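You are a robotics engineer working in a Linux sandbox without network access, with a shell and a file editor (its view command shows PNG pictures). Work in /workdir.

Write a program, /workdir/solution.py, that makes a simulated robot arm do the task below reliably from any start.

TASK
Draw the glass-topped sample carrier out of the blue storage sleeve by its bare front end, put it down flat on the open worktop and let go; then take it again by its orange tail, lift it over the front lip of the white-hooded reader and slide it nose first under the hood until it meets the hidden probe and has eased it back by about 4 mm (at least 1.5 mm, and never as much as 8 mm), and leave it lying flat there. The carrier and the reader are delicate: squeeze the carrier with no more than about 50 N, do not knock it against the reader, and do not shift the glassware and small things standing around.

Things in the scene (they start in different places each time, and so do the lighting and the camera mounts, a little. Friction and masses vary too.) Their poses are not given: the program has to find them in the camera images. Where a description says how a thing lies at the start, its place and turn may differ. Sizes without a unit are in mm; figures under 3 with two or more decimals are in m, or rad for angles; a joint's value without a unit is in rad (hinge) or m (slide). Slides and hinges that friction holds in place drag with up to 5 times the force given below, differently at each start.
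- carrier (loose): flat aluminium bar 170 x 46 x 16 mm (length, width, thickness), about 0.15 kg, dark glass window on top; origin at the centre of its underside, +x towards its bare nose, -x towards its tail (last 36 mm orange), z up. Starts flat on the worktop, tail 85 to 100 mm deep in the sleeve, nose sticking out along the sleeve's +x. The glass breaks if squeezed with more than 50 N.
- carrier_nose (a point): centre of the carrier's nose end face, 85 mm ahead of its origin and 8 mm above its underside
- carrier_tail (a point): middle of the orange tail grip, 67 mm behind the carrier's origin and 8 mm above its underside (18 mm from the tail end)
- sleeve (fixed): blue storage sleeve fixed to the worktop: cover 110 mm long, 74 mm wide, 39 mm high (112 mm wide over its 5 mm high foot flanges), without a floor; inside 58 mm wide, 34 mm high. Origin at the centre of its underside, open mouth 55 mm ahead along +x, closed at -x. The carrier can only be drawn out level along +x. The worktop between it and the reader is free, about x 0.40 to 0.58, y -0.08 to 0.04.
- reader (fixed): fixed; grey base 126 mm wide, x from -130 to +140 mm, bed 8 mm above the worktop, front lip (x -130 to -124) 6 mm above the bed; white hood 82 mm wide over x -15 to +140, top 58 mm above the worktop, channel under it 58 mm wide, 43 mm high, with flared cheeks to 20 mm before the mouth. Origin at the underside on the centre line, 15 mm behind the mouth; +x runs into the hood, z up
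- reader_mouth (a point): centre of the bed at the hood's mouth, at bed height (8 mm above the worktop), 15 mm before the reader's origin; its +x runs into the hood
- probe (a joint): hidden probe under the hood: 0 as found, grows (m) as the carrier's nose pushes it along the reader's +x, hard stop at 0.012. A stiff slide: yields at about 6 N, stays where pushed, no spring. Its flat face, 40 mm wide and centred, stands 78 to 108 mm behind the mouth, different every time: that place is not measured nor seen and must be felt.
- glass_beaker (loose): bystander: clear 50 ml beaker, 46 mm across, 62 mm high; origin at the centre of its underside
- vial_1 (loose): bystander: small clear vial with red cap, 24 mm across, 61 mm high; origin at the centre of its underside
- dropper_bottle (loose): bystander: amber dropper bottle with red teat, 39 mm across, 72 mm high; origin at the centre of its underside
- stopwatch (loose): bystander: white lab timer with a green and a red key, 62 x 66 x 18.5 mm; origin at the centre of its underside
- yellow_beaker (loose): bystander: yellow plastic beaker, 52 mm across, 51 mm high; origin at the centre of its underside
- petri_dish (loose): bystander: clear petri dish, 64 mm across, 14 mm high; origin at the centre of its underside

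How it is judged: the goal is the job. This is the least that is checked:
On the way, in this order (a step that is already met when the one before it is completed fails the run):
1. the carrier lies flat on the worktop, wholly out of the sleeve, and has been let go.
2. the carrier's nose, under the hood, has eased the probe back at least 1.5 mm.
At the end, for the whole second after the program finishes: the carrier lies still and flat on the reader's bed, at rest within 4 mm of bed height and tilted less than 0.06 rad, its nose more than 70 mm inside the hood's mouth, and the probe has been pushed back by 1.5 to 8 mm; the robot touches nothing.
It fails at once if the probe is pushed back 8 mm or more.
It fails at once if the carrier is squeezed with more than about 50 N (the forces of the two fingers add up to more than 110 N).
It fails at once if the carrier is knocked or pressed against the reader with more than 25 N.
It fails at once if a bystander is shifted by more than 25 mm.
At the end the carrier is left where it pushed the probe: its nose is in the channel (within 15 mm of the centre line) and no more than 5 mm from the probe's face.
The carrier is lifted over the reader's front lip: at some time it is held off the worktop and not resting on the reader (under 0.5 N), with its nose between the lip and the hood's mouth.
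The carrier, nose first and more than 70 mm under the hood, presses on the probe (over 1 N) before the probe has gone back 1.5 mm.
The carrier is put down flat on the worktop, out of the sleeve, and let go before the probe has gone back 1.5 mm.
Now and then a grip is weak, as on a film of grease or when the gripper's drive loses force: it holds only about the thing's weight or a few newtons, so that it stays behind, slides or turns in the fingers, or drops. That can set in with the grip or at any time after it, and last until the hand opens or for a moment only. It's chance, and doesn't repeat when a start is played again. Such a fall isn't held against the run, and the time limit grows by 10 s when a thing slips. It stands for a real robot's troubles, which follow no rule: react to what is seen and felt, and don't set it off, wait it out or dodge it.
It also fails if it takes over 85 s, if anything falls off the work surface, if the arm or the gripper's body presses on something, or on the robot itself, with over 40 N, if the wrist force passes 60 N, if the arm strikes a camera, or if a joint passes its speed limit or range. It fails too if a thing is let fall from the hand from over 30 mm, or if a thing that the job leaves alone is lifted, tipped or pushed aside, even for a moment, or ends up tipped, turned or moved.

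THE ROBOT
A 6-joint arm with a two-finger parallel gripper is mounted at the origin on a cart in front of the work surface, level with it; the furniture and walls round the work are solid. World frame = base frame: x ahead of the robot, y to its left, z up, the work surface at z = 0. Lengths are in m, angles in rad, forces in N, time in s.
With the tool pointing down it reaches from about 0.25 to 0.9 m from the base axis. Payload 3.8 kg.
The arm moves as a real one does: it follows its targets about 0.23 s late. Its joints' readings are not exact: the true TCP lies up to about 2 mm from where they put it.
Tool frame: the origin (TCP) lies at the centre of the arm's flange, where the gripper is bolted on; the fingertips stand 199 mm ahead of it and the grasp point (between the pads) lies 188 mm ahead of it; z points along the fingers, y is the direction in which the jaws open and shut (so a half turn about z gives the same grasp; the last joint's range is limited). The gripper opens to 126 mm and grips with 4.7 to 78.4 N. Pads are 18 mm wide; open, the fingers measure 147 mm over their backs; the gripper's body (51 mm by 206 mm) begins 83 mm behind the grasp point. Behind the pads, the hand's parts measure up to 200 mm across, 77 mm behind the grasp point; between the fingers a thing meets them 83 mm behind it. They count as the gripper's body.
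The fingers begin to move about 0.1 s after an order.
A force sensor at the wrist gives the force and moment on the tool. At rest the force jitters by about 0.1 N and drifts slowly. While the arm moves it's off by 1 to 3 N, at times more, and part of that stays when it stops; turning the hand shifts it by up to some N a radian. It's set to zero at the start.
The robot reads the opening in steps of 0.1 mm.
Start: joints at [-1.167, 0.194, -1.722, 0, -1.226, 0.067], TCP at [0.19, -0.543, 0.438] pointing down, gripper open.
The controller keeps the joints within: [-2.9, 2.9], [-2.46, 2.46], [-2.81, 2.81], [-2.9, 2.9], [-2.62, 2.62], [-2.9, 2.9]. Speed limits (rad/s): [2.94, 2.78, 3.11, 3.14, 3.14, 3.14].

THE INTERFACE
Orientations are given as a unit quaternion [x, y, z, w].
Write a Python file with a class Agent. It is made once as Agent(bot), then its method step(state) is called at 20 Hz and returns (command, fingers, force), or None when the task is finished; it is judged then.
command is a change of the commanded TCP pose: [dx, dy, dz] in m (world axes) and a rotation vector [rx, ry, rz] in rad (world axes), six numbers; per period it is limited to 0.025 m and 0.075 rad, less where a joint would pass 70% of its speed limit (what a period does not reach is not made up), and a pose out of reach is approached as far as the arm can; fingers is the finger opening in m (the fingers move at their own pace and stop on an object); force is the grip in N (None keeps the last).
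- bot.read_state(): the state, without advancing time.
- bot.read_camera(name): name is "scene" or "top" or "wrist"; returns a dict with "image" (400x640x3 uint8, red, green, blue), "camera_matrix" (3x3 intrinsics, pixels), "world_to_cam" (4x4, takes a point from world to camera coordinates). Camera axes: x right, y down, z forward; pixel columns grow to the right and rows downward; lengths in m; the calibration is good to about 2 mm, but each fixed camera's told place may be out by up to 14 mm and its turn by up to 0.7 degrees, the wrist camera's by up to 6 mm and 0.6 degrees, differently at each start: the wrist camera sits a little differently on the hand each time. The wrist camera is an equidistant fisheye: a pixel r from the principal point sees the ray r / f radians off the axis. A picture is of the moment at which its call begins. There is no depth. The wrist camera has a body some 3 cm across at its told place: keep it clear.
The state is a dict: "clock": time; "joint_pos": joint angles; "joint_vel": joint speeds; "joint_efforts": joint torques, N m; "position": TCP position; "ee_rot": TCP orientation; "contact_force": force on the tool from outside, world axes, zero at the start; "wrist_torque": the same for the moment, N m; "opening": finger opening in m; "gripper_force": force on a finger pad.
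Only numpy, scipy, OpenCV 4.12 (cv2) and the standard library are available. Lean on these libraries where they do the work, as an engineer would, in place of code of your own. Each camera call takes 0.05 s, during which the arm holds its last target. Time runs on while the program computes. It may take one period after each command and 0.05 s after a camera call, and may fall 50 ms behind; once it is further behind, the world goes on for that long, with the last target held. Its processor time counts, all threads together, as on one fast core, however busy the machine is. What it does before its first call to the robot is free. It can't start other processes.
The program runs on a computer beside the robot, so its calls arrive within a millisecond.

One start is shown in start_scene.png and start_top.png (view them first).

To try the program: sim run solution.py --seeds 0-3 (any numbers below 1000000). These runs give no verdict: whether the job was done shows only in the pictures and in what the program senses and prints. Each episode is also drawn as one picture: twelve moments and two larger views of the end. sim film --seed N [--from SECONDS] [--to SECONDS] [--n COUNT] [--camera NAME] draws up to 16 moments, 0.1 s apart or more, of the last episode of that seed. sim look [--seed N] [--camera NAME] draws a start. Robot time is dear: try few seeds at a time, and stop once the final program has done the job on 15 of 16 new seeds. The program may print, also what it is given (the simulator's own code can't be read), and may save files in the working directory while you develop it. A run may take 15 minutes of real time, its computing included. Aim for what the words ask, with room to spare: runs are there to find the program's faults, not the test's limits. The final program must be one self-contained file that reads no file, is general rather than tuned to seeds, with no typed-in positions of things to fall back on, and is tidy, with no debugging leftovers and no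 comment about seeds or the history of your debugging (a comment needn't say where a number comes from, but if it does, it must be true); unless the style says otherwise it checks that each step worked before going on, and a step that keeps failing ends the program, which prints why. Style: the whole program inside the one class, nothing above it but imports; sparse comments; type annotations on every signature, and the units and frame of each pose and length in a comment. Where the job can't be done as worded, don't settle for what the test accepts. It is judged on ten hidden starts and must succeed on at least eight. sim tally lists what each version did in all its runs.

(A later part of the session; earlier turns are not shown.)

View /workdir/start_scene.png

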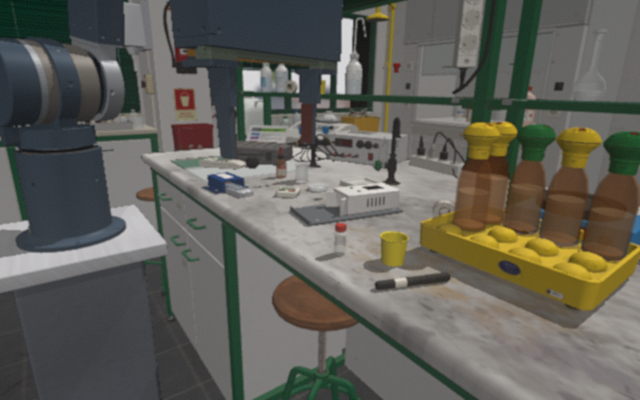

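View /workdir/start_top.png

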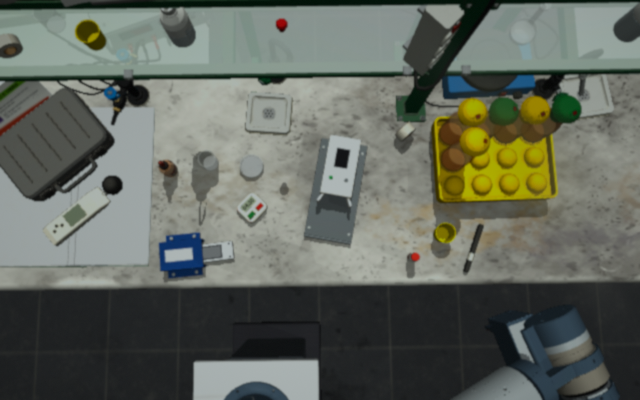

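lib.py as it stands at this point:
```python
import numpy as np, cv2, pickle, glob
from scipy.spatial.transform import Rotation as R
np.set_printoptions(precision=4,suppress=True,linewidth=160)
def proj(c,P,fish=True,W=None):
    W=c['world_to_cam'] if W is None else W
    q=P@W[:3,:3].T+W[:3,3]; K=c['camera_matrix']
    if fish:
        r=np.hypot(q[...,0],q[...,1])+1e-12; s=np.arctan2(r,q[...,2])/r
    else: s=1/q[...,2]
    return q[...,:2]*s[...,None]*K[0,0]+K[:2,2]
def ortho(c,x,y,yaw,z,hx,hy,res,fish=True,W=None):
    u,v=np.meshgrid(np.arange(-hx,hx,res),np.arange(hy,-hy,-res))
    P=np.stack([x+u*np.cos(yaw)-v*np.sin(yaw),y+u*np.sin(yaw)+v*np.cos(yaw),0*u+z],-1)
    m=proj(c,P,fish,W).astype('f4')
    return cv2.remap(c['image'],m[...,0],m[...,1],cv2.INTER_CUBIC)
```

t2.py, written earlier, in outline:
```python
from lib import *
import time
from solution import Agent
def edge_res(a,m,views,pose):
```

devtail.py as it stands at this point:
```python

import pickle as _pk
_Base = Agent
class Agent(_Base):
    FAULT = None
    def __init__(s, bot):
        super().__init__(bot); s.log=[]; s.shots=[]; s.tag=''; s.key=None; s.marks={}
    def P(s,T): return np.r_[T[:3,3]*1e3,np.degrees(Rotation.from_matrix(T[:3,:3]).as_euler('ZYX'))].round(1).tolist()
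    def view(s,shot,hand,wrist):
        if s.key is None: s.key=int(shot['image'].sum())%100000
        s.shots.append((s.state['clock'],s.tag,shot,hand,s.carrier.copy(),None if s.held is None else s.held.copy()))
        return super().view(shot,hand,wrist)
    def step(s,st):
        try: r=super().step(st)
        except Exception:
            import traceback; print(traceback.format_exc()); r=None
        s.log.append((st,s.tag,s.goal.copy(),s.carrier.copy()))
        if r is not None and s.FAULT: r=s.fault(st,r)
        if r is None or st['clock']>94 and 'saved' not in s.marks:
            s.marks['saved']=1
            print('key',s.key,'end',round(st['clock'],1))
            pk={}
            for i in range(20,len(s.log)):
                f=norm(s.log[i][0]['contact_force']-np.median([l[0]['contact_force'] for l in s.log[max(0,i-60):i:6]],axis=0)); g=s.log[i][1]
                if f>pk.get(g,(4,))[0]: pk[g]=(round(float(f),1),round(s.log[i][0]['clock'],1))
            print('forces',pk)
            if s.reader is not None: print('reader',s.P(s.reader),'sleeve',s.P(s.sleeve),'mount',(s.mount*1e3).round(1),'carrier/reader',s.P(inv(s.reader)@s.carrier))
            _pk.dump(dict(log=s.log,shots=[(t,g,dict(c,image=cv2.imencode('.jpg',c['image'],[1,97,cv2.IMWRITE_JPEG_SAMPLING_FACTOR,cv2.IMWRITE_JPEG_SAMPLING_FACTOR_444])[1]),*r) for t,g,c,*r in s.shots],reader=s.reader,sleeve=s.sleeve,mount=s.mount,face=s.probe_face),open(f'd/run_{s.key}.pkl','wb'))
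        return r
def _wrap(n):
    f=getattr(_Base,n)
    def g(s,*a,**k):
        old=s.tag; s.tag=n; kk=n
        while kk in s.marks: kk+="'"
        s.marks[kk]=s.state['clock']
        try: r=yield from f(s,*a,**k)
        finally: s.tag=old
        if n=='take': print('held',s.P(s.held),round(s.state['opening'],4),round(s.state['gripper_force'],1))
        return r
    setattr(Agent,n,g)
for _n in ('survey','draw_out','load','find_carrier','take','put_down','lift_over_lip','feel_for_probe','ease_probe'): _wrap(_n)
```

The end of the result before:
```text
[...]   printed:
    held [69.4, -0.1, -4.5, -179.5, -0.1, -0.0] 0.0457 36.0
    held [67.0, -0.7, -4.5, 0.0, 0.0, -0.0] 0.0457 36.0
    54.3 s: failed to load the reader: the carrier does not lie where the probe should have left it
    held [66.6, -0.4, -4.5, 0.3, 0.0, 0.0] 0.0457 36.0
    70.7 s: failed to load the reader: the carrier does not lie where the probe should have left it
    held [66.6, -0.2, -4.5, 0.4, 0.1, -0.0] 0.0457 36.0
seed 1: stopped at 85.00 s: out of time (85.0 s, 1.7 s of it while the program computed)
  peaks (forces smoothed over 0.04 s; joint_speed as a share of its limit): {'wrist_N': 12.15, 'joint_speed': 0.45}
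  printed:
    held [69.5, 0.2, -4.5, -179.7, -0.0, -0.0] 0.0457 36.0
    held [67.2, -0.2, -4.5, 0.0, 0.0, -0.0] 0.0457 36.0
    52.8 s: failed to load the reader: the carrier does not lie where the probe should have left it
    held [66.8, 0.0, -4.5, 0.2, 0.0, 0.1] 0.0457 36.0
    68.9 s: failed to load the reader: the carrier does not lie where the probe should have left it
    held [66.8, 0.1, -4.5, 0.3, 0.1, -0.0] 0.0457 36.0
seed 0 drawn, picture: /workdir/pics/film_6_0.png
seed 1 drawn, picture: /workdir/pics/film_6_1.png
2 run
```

```bash
cd /workdir; sed -i "s/if r is None or st\['clock'\]>94 and/if STOP and \"load'\" in s.marks: r=None\n        if r is None or st['clock']>84 and/; s/^import pickle as _pk/import pickle as _pk\nSTOP=False/" devtail.py; cat solution.py devtail.py | sed 's/^STOP=False/STOP=True/' > dev.py; sim run dev.py --seeds 0; cat > t5.py <<'E'
import sys
from lib import *
from t2 import *
def load(k):
    d=pickle.load(open(f'd/run_{k}.pkl','rb'));a=Agent(None);a.reader,a.sleeve,a.mount=d['reader'],d['sleeve'],d['mount']
    for s in d['shots']: s[2]['image']=cv2.imdecode(s[2]['image'],1)
    return d,a
if __name__=='__main__':
    d,a=load(sys.argv[1]);t0,t1=map(float,sys.argv[2:4]);k=int(sys.argv[4]) if len(sys.argv)>4 else 1;Ri=np.linalg.inv(a.reader);print(d['face'])
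    for st,tag,g,c in d['log'][::k]:
        if t0<st['clock']<t1:
            a.state=st;a.carrier=c
            print(f"{st['clock']:.2f} {tag[:8]:8s}",P(Ri@a.hand(st))[:5],P(Ri@g)[[0,2]],(st['contact_force']@a.reader[:3,:3]).round(1),f"push {a.push():.1f} depth {a.depth()*1e3:.1f}",round(st['opening']*1e3,1),round(st['gripper_force'],1))
E
python3 t5.py $(ls -t d/run_* | head -1 | tr -dc 0-9) 43 56 2
```

```text
seed 0: ran (56.02 s, 1.62 s of it while the program computed)
  peaks (forces smoothed over 0.04 s; joint_speed as a share of its limit): {'wrist_N': 12.01, 'joint_speed': 0.44}
  printed:
    held [69.5, -0.1, -4.5, -179.5, -0.1, -0.0] 0.0457 36.0
    held [67.1, -0.7, -4.5, 0.0, 0.0, -0.0] 0.0457 36.0
    54.5 s: failed to load the reader: the carrier does not lie where the probe should have left it
    key 69650 end 54.5
    forces {'survey': (4.3, 8.3), 'find_carrier': (12.1, 54.5), 'ease_probe': (12.2, 49.6), 'put_down': (12.4, 54.1)}
    reader [610.4, -209.5, 0.0, -13.9, 0.0, 0.0] sleeve [489.6, 171.5, 0.0, -103.5, 0.0, 0.0] mount [-2.1 -2.6 -0.9  1.8  2.9 -0.6] carrier/reader [2.9, 0.5, 8.0, -0.0, 0.0, 0.0]
seed 0 drawn, picture: /workdir/pics/film_7_0.png
1 run
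0.10306335251277987
43.10 feel_for [-88.29   0.91  16.29   0.05  -0.06] [-87.05  15.94] [-2.3 -1.4 -1.4] push 0.9 depth 78.3 45.7 36.0
43.20 feel_for [-87.78   0.88  16.32   0.04  -0.06] [-86.45  15.94] [-2.4 -1.2 -1.5] push 0.9 depth 78.3 45.7 36.0
43.35 feel_for [-87.09   0.87  16.31   0.05  -0.06] [-85.85  15.94] [-2.4 -1.1 -1.4] push 0.9 depth 79.4 45.7 36.0
43.45 feel_for [-86.59   0.85  16.31   0.04  -0.06] [-85.25  15.94] [-2.4 -1.1 -1.5] push 0.9 depth 79.4 45.7 36.0
43.60 feel_for [-85.88   0.83  16.31   0.04  -0.06] [-84.65  15.94] [-2.5 -1.3 -1.5] push 1.0 depth 80.6 45.7 36.0
43.70 feel_for [-85.4    0.81  16.32   0.02  -0.06] [-84.05  15.94] [-2.5 -1.2 -1.4] push 1.0 depth 80.6 45.7 36.0
43.85 feel_for [-84.69   0.8   16.31   0.02  -0.06] [-83.45  15.94] [-2.5 -1.2 -1.5] push 0.9 depth 81.8 45.7 36.0
43.95 feel_for [-84.2    0.78  16.31   0.02  -0.06] [-82.85  15.94] [-2.4 -1.3 -1.4] push 0.9 depth 81.8 45.7 36.0
44.10 feel_for [-83.5    0.75  16.31   0.02  -0.06] [-82.25  15.94] [-2.3 -1.4 -1.4] push 0.9 depth 83.0 45.7 36.0
44.20 feel_for [-82.98   0.74  16.32   0.02  -0.06] [-81.65  15.94] [-2.4 -1.3 -1.5] push 1.0 depth 83.0 45.7 36.0
44.35 feel_for [-82.3    0.72  16.31   0.02  -0.06] [-81.05  15.94] [-2.6 -1.4 -1.7] push 1.0 depth 84.2 45.7 36.0
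44.45 feel_for [-81.81   0.71  16.32   0.02  -0.06] [-80.45  15.94] [-2.6 -1.2 -1.7] push 1.0 depth 84.2 45.7 36.0
44.60 feel_for [-81.09   0.68  16.31   0.02  -0.06] [-79.85  15.94] [-2.4 -1.4 -1.5] push 0.9 depth 85.4 45.7 36.0
44.70 feel_for [-80.6    0.68  16.32   0.02  -0.06] [-79.25  15.94] [-2.5 -1.3 -1.5] push 1.0 depth 85.4 45.7 36.0
44.85 feel_for [-79.9    0.64  16.3    0.02  -0.06] [-78.65  15.94] [-2.5 -1.1 -1.4] push 0.9 depth 86.6 45.7 36.0
44.95 feel_for [-79.41   0.63  16.32   0.02  -0.06] [-78.05  15.94] [-2.3 -1.2 -1.6] push 0.9 depth 86.6 45.7 36.0
45.10 feel_for [-78.71   0.63  16.3    0.02  -0.06] [-77.45  15.94] [-2.4 -1.4 -1.6] push 0.9 depth 87.8 45.7 36.0
45.20 feel_for [-78.23   0.6   16.31   0.02  -0.06] [-76.85  15.94] [-2.3 -1.5 -1.6] push 0.9 depth 87.8 45.7 36.0
45.35 feel_for [-77.52   0.58  16.3   -0.    -0.06] [-76.25  15.94] [-2.4 -1.4 -1.5] push 1.0 depth 89.0 45.7 36.0
45.45 feel_for [-77.01   0.58  16.31  -0.01  -0.06] [-75.65  15.94] [-2.4 -1.5 -1.6] push 0.9 depth 89.0 45.7 36.0
45.60 feel_for [-76.31   0.54  16.32  -0.01  -0.06] [-75.05  15.94] [-2.4 -1.3 -1.5] push 1.0 depth 90.2 45.7 36.0
45.70 feel_for [-75.82   0.54  16.32  -0.01  -0.06] [-74.45  15.94] [-2.5 -1.4 -1.4] push 0.9 depth 90.2 45.7 36.0
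45.85 feel_for [-75.12   0.52  16.31  -0.01  -0.06] [-73.85  15.94] [-2.3 -1.3 -1.4] push 1.0 depth 91.4 45.7 36.0
45.95 feel_for [-74.62   0.49  16.32  -0.01  -0.06] [-73.25  15.94] [-2.4 -1.3 -1.6] push 0.9 depth 91.4 45.7 36.0
46.10 feel_for [-73.93   0.47  16.3   -0.    -0.06] [-72.65  15.94] [-2.6 -1.3 -1.4] push 0.9 depth 92.6 45.7 36.0
46.20 feel_for [-73.42   0.46  16.31  -0.    -0.06] [-72.05  15.94] [-2.3 -1.4 -1.5] push 1.0 depth 92.6 45.7 36.0
46.35 feel_for [-72.73   0.44  16.32  -0.01  -0.06] [-71.45  15.94] [-2.5 -1.4 -1.6] push 0.9 depth 93.8 45.7 36.0
46.45 feel_for [-72.24   0.66  16.28  -0.04  -0.06] [-70.85  15.94] [-2.4 -0.9 -1.6] push 0.9 depth 93.8 45.7 36.0
46.60 feel_for [-71.58   0.77  16.25  -0.06  -0.06] [-70.25  15.94] [-2.3 -1.5 -1.4] push 1.0 depth 95.0 45.7 36.0
46.70 feel_for [-71.08   0.75  16.25  -0.07  -0.06] [-69.65  15.94] [-2.4 -1.2 -1.5] push 0.9 depth 95.0 45.7 36.0
46.85 feel_for [-70.37   0.74  16.25  -0.06  -0.06] [-69.05  15.94] [-2.3 -1.2 -1.5] push 0.9 depth 96.2 45.7 36.0
46.95 feel_for [-69.88   0.72  16.26  -0.06  -0.06] [-68.45  15.94] [-2.4 -1.2 -1.6] push 0.9 depth 96.2 45.7 36.0
47.10 feel_for [-69.19   0.69  16.26  -0.09  -0.06] [-67.85  15.94] [-2.4 -1.1 -1.3] push 0.9 depth 97.4 45.7 36.0
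47.20 feel_for [-68.7    0.69  16.24  -0.09  -0.06] [-67.25  15.94] [-2.4 -1.2 -1.5] push 0.9 depth 97.4 45.7 36.0
47.35 feel_for [-67.99   0.66  16.25  -0.09  -0.06] [-66.65  15.94] [-2.4 -1.2 -1.4] push 0.9 depth 98.6 45.7 36.0
47.45 feel_for [-67.48   0.66  16.26  -0.09  -0.06] [-66.05  15.94] [-2.4 -1.2 -1.4] push 1.0 depth 98.6 45.7 36.0
47.60 feel_for [-66.79   0.63  16.25  -0.09  -0.06] [-65.45  15.94] [-2.4 -1.3 -1.5] push 0.9 depth 99.7 45.7 36.0
47.70 feel_for [-66.29   0.6   16.25  -0.09  -0.06] [-64.85  15.94] [-2.5 -1.4 -1.4] push 1.0 depth 99.7 45.7 36.0
47.85 feel_for [-65.53   1.19  16.25  -0.03  -0.06] [-64.25  15.94] [-2.3 -1.3 -1.4] push 0.9 depth 100.9 45.7 36.0
47.95 feel_for [-65.03   1.27  16.26  -0.02  -0.06] [-63.65  15.94] [-2.2 -1.2 -1.4] push 0.9 depth 100.9 45.7 36.0
48.10 feel_for [-64.33   1.25  16.25  -0.02  -0.06] [-63.05  15.94] [-2.2 -1.3 -1.6] push 0.9 depth 102.2 45.7 36.0
48.20 feel_for [-63.96   1.25  16.23  -0.02  -0.05] [-62.45  15.94] [-3.  -1.3 -1.5] push 1.6 depth 102.2 45.7 36.0
48.35 ease_pro [-63.92   1.25  16.    -0.02   0.04] [-62.14  15.94] [-5.4 -1.3 -1.2] push 4.0 depth 103.1 45.7 36.0
48.50 ease_pro [-63.91   1.25  15.74  -0.02   0.11] [-61.99  15.94] [-8.2 -1.3 -0.9] push 6.8 depth 103.1 45.7 36.0
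48.60 ease_pro [-63.91   1.25  15.67  -0.02   0.14] [-61.58  15.94] [-8.5 -1.3 -0.8] push 7.2 depth 103.0 45.7 36.0
48.75 ease_pro [-63.93   1.26  15.59  -0.02   0.18] [-61.04  15.94] [-9.2 -1.1 -0.6] push 7.9 depth 103.0 45.7 36.0
48.85 ease_pro [-63.91   1.26  15.53  -0.02   0.2 ] [-60.49  15.94] [-10.   -1.2  -0.6] push 8.6 depth 103.0 45.7 36.0
49.00 ease_pro [-63.92   1.25  15.36  -0.02   0.28] [-60.08  15.94] [-11.5  -1.2  -0. ] push 10.3 depth 103.0 45.7 36.0
49.10 ease_pro [-63.92   1.26  15.24  -0.02   0.33] [-59.93  15.94] [-12.6  -1.1   0.2] push 11.2 depth 103.0 45.7 36.0
49.25 ease_pro [-63.93   1.24  15.06  -0.02   0.39] [-59.92  15.94] [-14.   -1.1   0.6] push 12.5 depth 103.0 45.7 36.0
49.35 ease_pro [-63.93   1.25  14.99  -0.02   0.42] [-59.92  15.94] [-14.3  -1.    0.7] push 12.8 depth 103.0 45.7 36.0
49.45 ease_pro [-63.93   1.26  14.95  -0.02   0.43] [-59.92  15.94] [-14.4  -1.    0.8] push 13.0 depth 102.9 45.7 36.0
49.60 ease_pro [-63.91   1.25  14.96  -0.02   0.43] [-59.92  15.94] [-14.4  -1.    0.7] push 13.0 depth 102.9 45.7 36.0
49.70 ease_pro [-63.91   1.25  14.95  -0.02   0.43] [-59.92  15.94] [-14.3  -1.1   0.8] push 12.9 depth 102.9 45.7 36.0
49.85 ease_pro [-63.88   1.25  14.97  -0.02   0.43] [-59.92  15.94] [-14.3  -1.1   0.7] push 12.9 depth 102.9 45.7 36.0
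49.95 ease_pro [-63.89   1.25  14.97  -0.02   0.43] [-59.92  15.94] [-14.4  -1.    0.7] push 12.9 depth 103.0 45.7 36.0
50.10 ease_pro [-63.9    1.26  14.96  -0.02   0.43] [-59.92  15.94] [-14.3  -1.    0.7] push 12.9 depth 103.0 45.7 36.0
50.20 ease_pro [-63.89   1.25  14.97  -0.02   0.43] [-59.92  15.94] [-14.4  -1.    0.6] push 12.9 depth 103.0 45.7 36.0
50.40 ease_pro [-63.9    1.25  14.97  -0.02   0.43] [-59.87  15.94] [-14.3  -1.    0.7] push 12.9 depth 103.0 45.7 36.0
50.50 ease_pro [-63.89   1.25  14.97  -0.02   0.43] [-59.8   15.94] [-14.3  -1.1   0.8] push 12.9 depth 103.0 45.7 36.0
50.65 ease_pro [-63.88   1.24  14.97  -0.02   0.42] [-59.78  15.94] [-14.3  -1.    0.7] push 12.9 depth 103.0 45.7 36.0
50.75 ease_pro [-63.9    1.25  14.96  -0.02   0.43] [-59.78  15.94] [-14.3  -1.    0.7] push 12.9 depth 103.0 45.7 36.0
50.85 ease_pro [-63.89   1.26  14.96  -0.02   0.43] [-59.78  15.94] [-14.3  -1.1   0.7] push 12.9 depth 103.0 45.7 36.0
51.00 ease_pro [-63.89   1.26  14.97  -0.02   0.43] [-59.78  15.94] [-14.3  -1.1   0.7] push 12.9 depth 103.0 45.7 36.0
51.10 ease_pro [-63.9    1.24  14.96  -0.02   0.43] [-59.78  15.94] [-14.3  -1.    0.6] push 12.9 depth 103.0 45.7 36.0
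51.25 ease_pro [-63.89   1.24  14.96  -0.02   0.43] [-59.78  15.94] [-14.2  -1.1   0.6] push 12.9 depth 102.9 45.7 36.0
51.35 ease_pro [-63.89   1.24  14.96  -0.02   0.43] [-59.78  15.94] [-14.3  -1.1   0.6] push 12.9 depth 102.9 45.7 36.0
51.50 ease_pro [-63.89   1.24  14.97  -0.02   0.43] [-59.78  15.94] [-14.3  -1.1   0.7] push 12.9 depth 103.0 45.7 36.0
51.60 ease_pro [-63.89   1.24  14.97  -0.02   0.43] [-59.78  15.94] [-14.3  -1.1   0.6] push 12.9 depth 103.0 45.7 36.0
51.80 ease_pro [-63.89   1.25  14.97  -0.02   0.43] [-59.78  15.94] [-14.3  -1.1   0.7] push 13.0 depth 103.0 45.7 36.0
51.90 ease_pro [-63.89   1.25  14.97  -0.02   0.43] [-59.79  15.94] [-14.4  -1.1   0.6] push 12.9 depth 103.0 45.7 36.0
52.05 ease_pro [-63.9    1.25  14.96  -0.02   0.43] [-59.8   15.94] [-14.4  -1.    0.6] push 12.9 depth 102.9 45.7 36.0
52.15 ease_pro [-63.9    1.26  14.96  -0.02   0.43] [-59.8   15.94] [-14.3  -1.    0.7] push 12.9 depth 102.9 45.7 36.0
52.25 ease_pro [-63.88   1.25  14.97  -0.02   0.43] [-59.8   15.94] [-14.3  -1.1   0.6] push 12.9 depth 102.9 45.7 36.0
52.35 ease_pro [-63.89   1.26  14.97  -0.02   0.43] [-59.8   15.94] [-14.3  -1.1   0.6] push 12.9 depth 103.0 45.7 36.0
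52.50 ease_pro [-63.92   1.25  14.95  -0.02   0.43] [-59.8   15.94] [-14.3  -1.1   0.5] push 13.0 depth 103.0 45.7 36.0
52.60 ease_pro [-63.88   1.24  14.97  -0.02   0.42] [-59.8   15.94] [-14.4  -1.1   0.5] push 12.9 depth 103.0 45.7 36.0
52.75 ease_pro [-63.9    1.26  14.97  -0.02   0.43] [-59.8   15.94] [-14.3  -1.1   0.5] push 12.9 depth 103.0 45.7 36.0
52.85 ease_pro [-63.9    1.26  14.95  -0.02   0.43] [-59.8   15.94] [-14.2  -1.1   0.6] push 12.9 depth 102.9 45.7 36.0
53.00 ease_pro [-63.88   1.26  14.97  -0.02   0.42] [-59.8   15.94] [-14.4  -1.1   0.7] push 12.9 depth 102.9 45.7 36.0
53.10 put_down [-63.88   1.25  14.98  -0.02   0.42] [-59.8   15.94] [-14.4  -1.    0.7] push 12.9 depth 102.9 45.7 36.0
53.30 put_down [-63.4    1.24  15.22  -0.05   0.38] [-59.8   15.94] [-12.2  -1.5  -0. ] push 11.3 depth 102.9 45.9 5.0
53.40 put_down [-63.37   1.23  15.23  -0.05   0.38] [-59.8   15.94] [-13.4  -1.5  -0.4] push 12.5 depth 102.9 45.9 5.0
53.50 put_down [-63.39   1.24  15.23  -0.05   0.38] [-59.8   15.92] [-13.5  -1.4  -0.4] push 12.5 depth 102.9 45.9 5.0
53.60 put_down [-63.39   1.23  15.22  -0.05   0.38] [-59.8   15.56] [-13.4  -1.4  -0.3] push 12.5 depth 102.9 45.9 5.0
53.70 put_down [-63.38   1.22  15.23  -0.05   0.38] [-59.8  14.6] [-13.4  -1.3  -0.3] push 12.5 depth 102.9 45.9 5.0
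53.80 put_down [-63.38   1.23  15.23  -0.05   0.38] [-59.8   13.34] [-13.5  -1.4  -0.2] push 12.6 depth 102.9 45.9 5.0
53.90 put_down [-63.45   1.25  14.67  -0.04   0.42] [-63.45  14.67] [-8.1 -1.5 -0.1] push 6.6 depth 102.9 45.9 5.0
54.00 put_down [-63.46   1.23  14.    -0.04   0.47] [-63.45  14.67] [-8.2 -1.2 -0.2] push 6.6 depth 102.9 45.9 12.0
54.10 put_down [-63.12   1.23  14.02  -0.04   0.45] [-63.45  14.67] [-2.5 -1.1  0.2] push 0.5 depth 102.9 50.8 0.0
54.20 put_down [-62.98   1.21  14.08  -0.04   0.43] [-63.45  14.67] [-2.3 -1.3  0.1] push 0.4 depth 102.9 66.4 0.0
54.30 put_down [-62.97   1.23  14.08  -0.04   0.43] [-63.45  14.67] [-2.2 -1.2  0.2] push 0.3 depth 102.9 69.6 0.0
54.40 put_down [-62.97   1.23  14.1   -0.04   0.43] [-63.45  14.67] [-2.3 -1.3  0.1] push 0.4 depth 102.9 70.0 0.0
54.50 find_car [-62.96   1.22  14.1   -0.04   0.43] [-63.45  14.87] [-2.2 -1.1  0.1] push 0.3 depth 102.9 70.0 0.0
```

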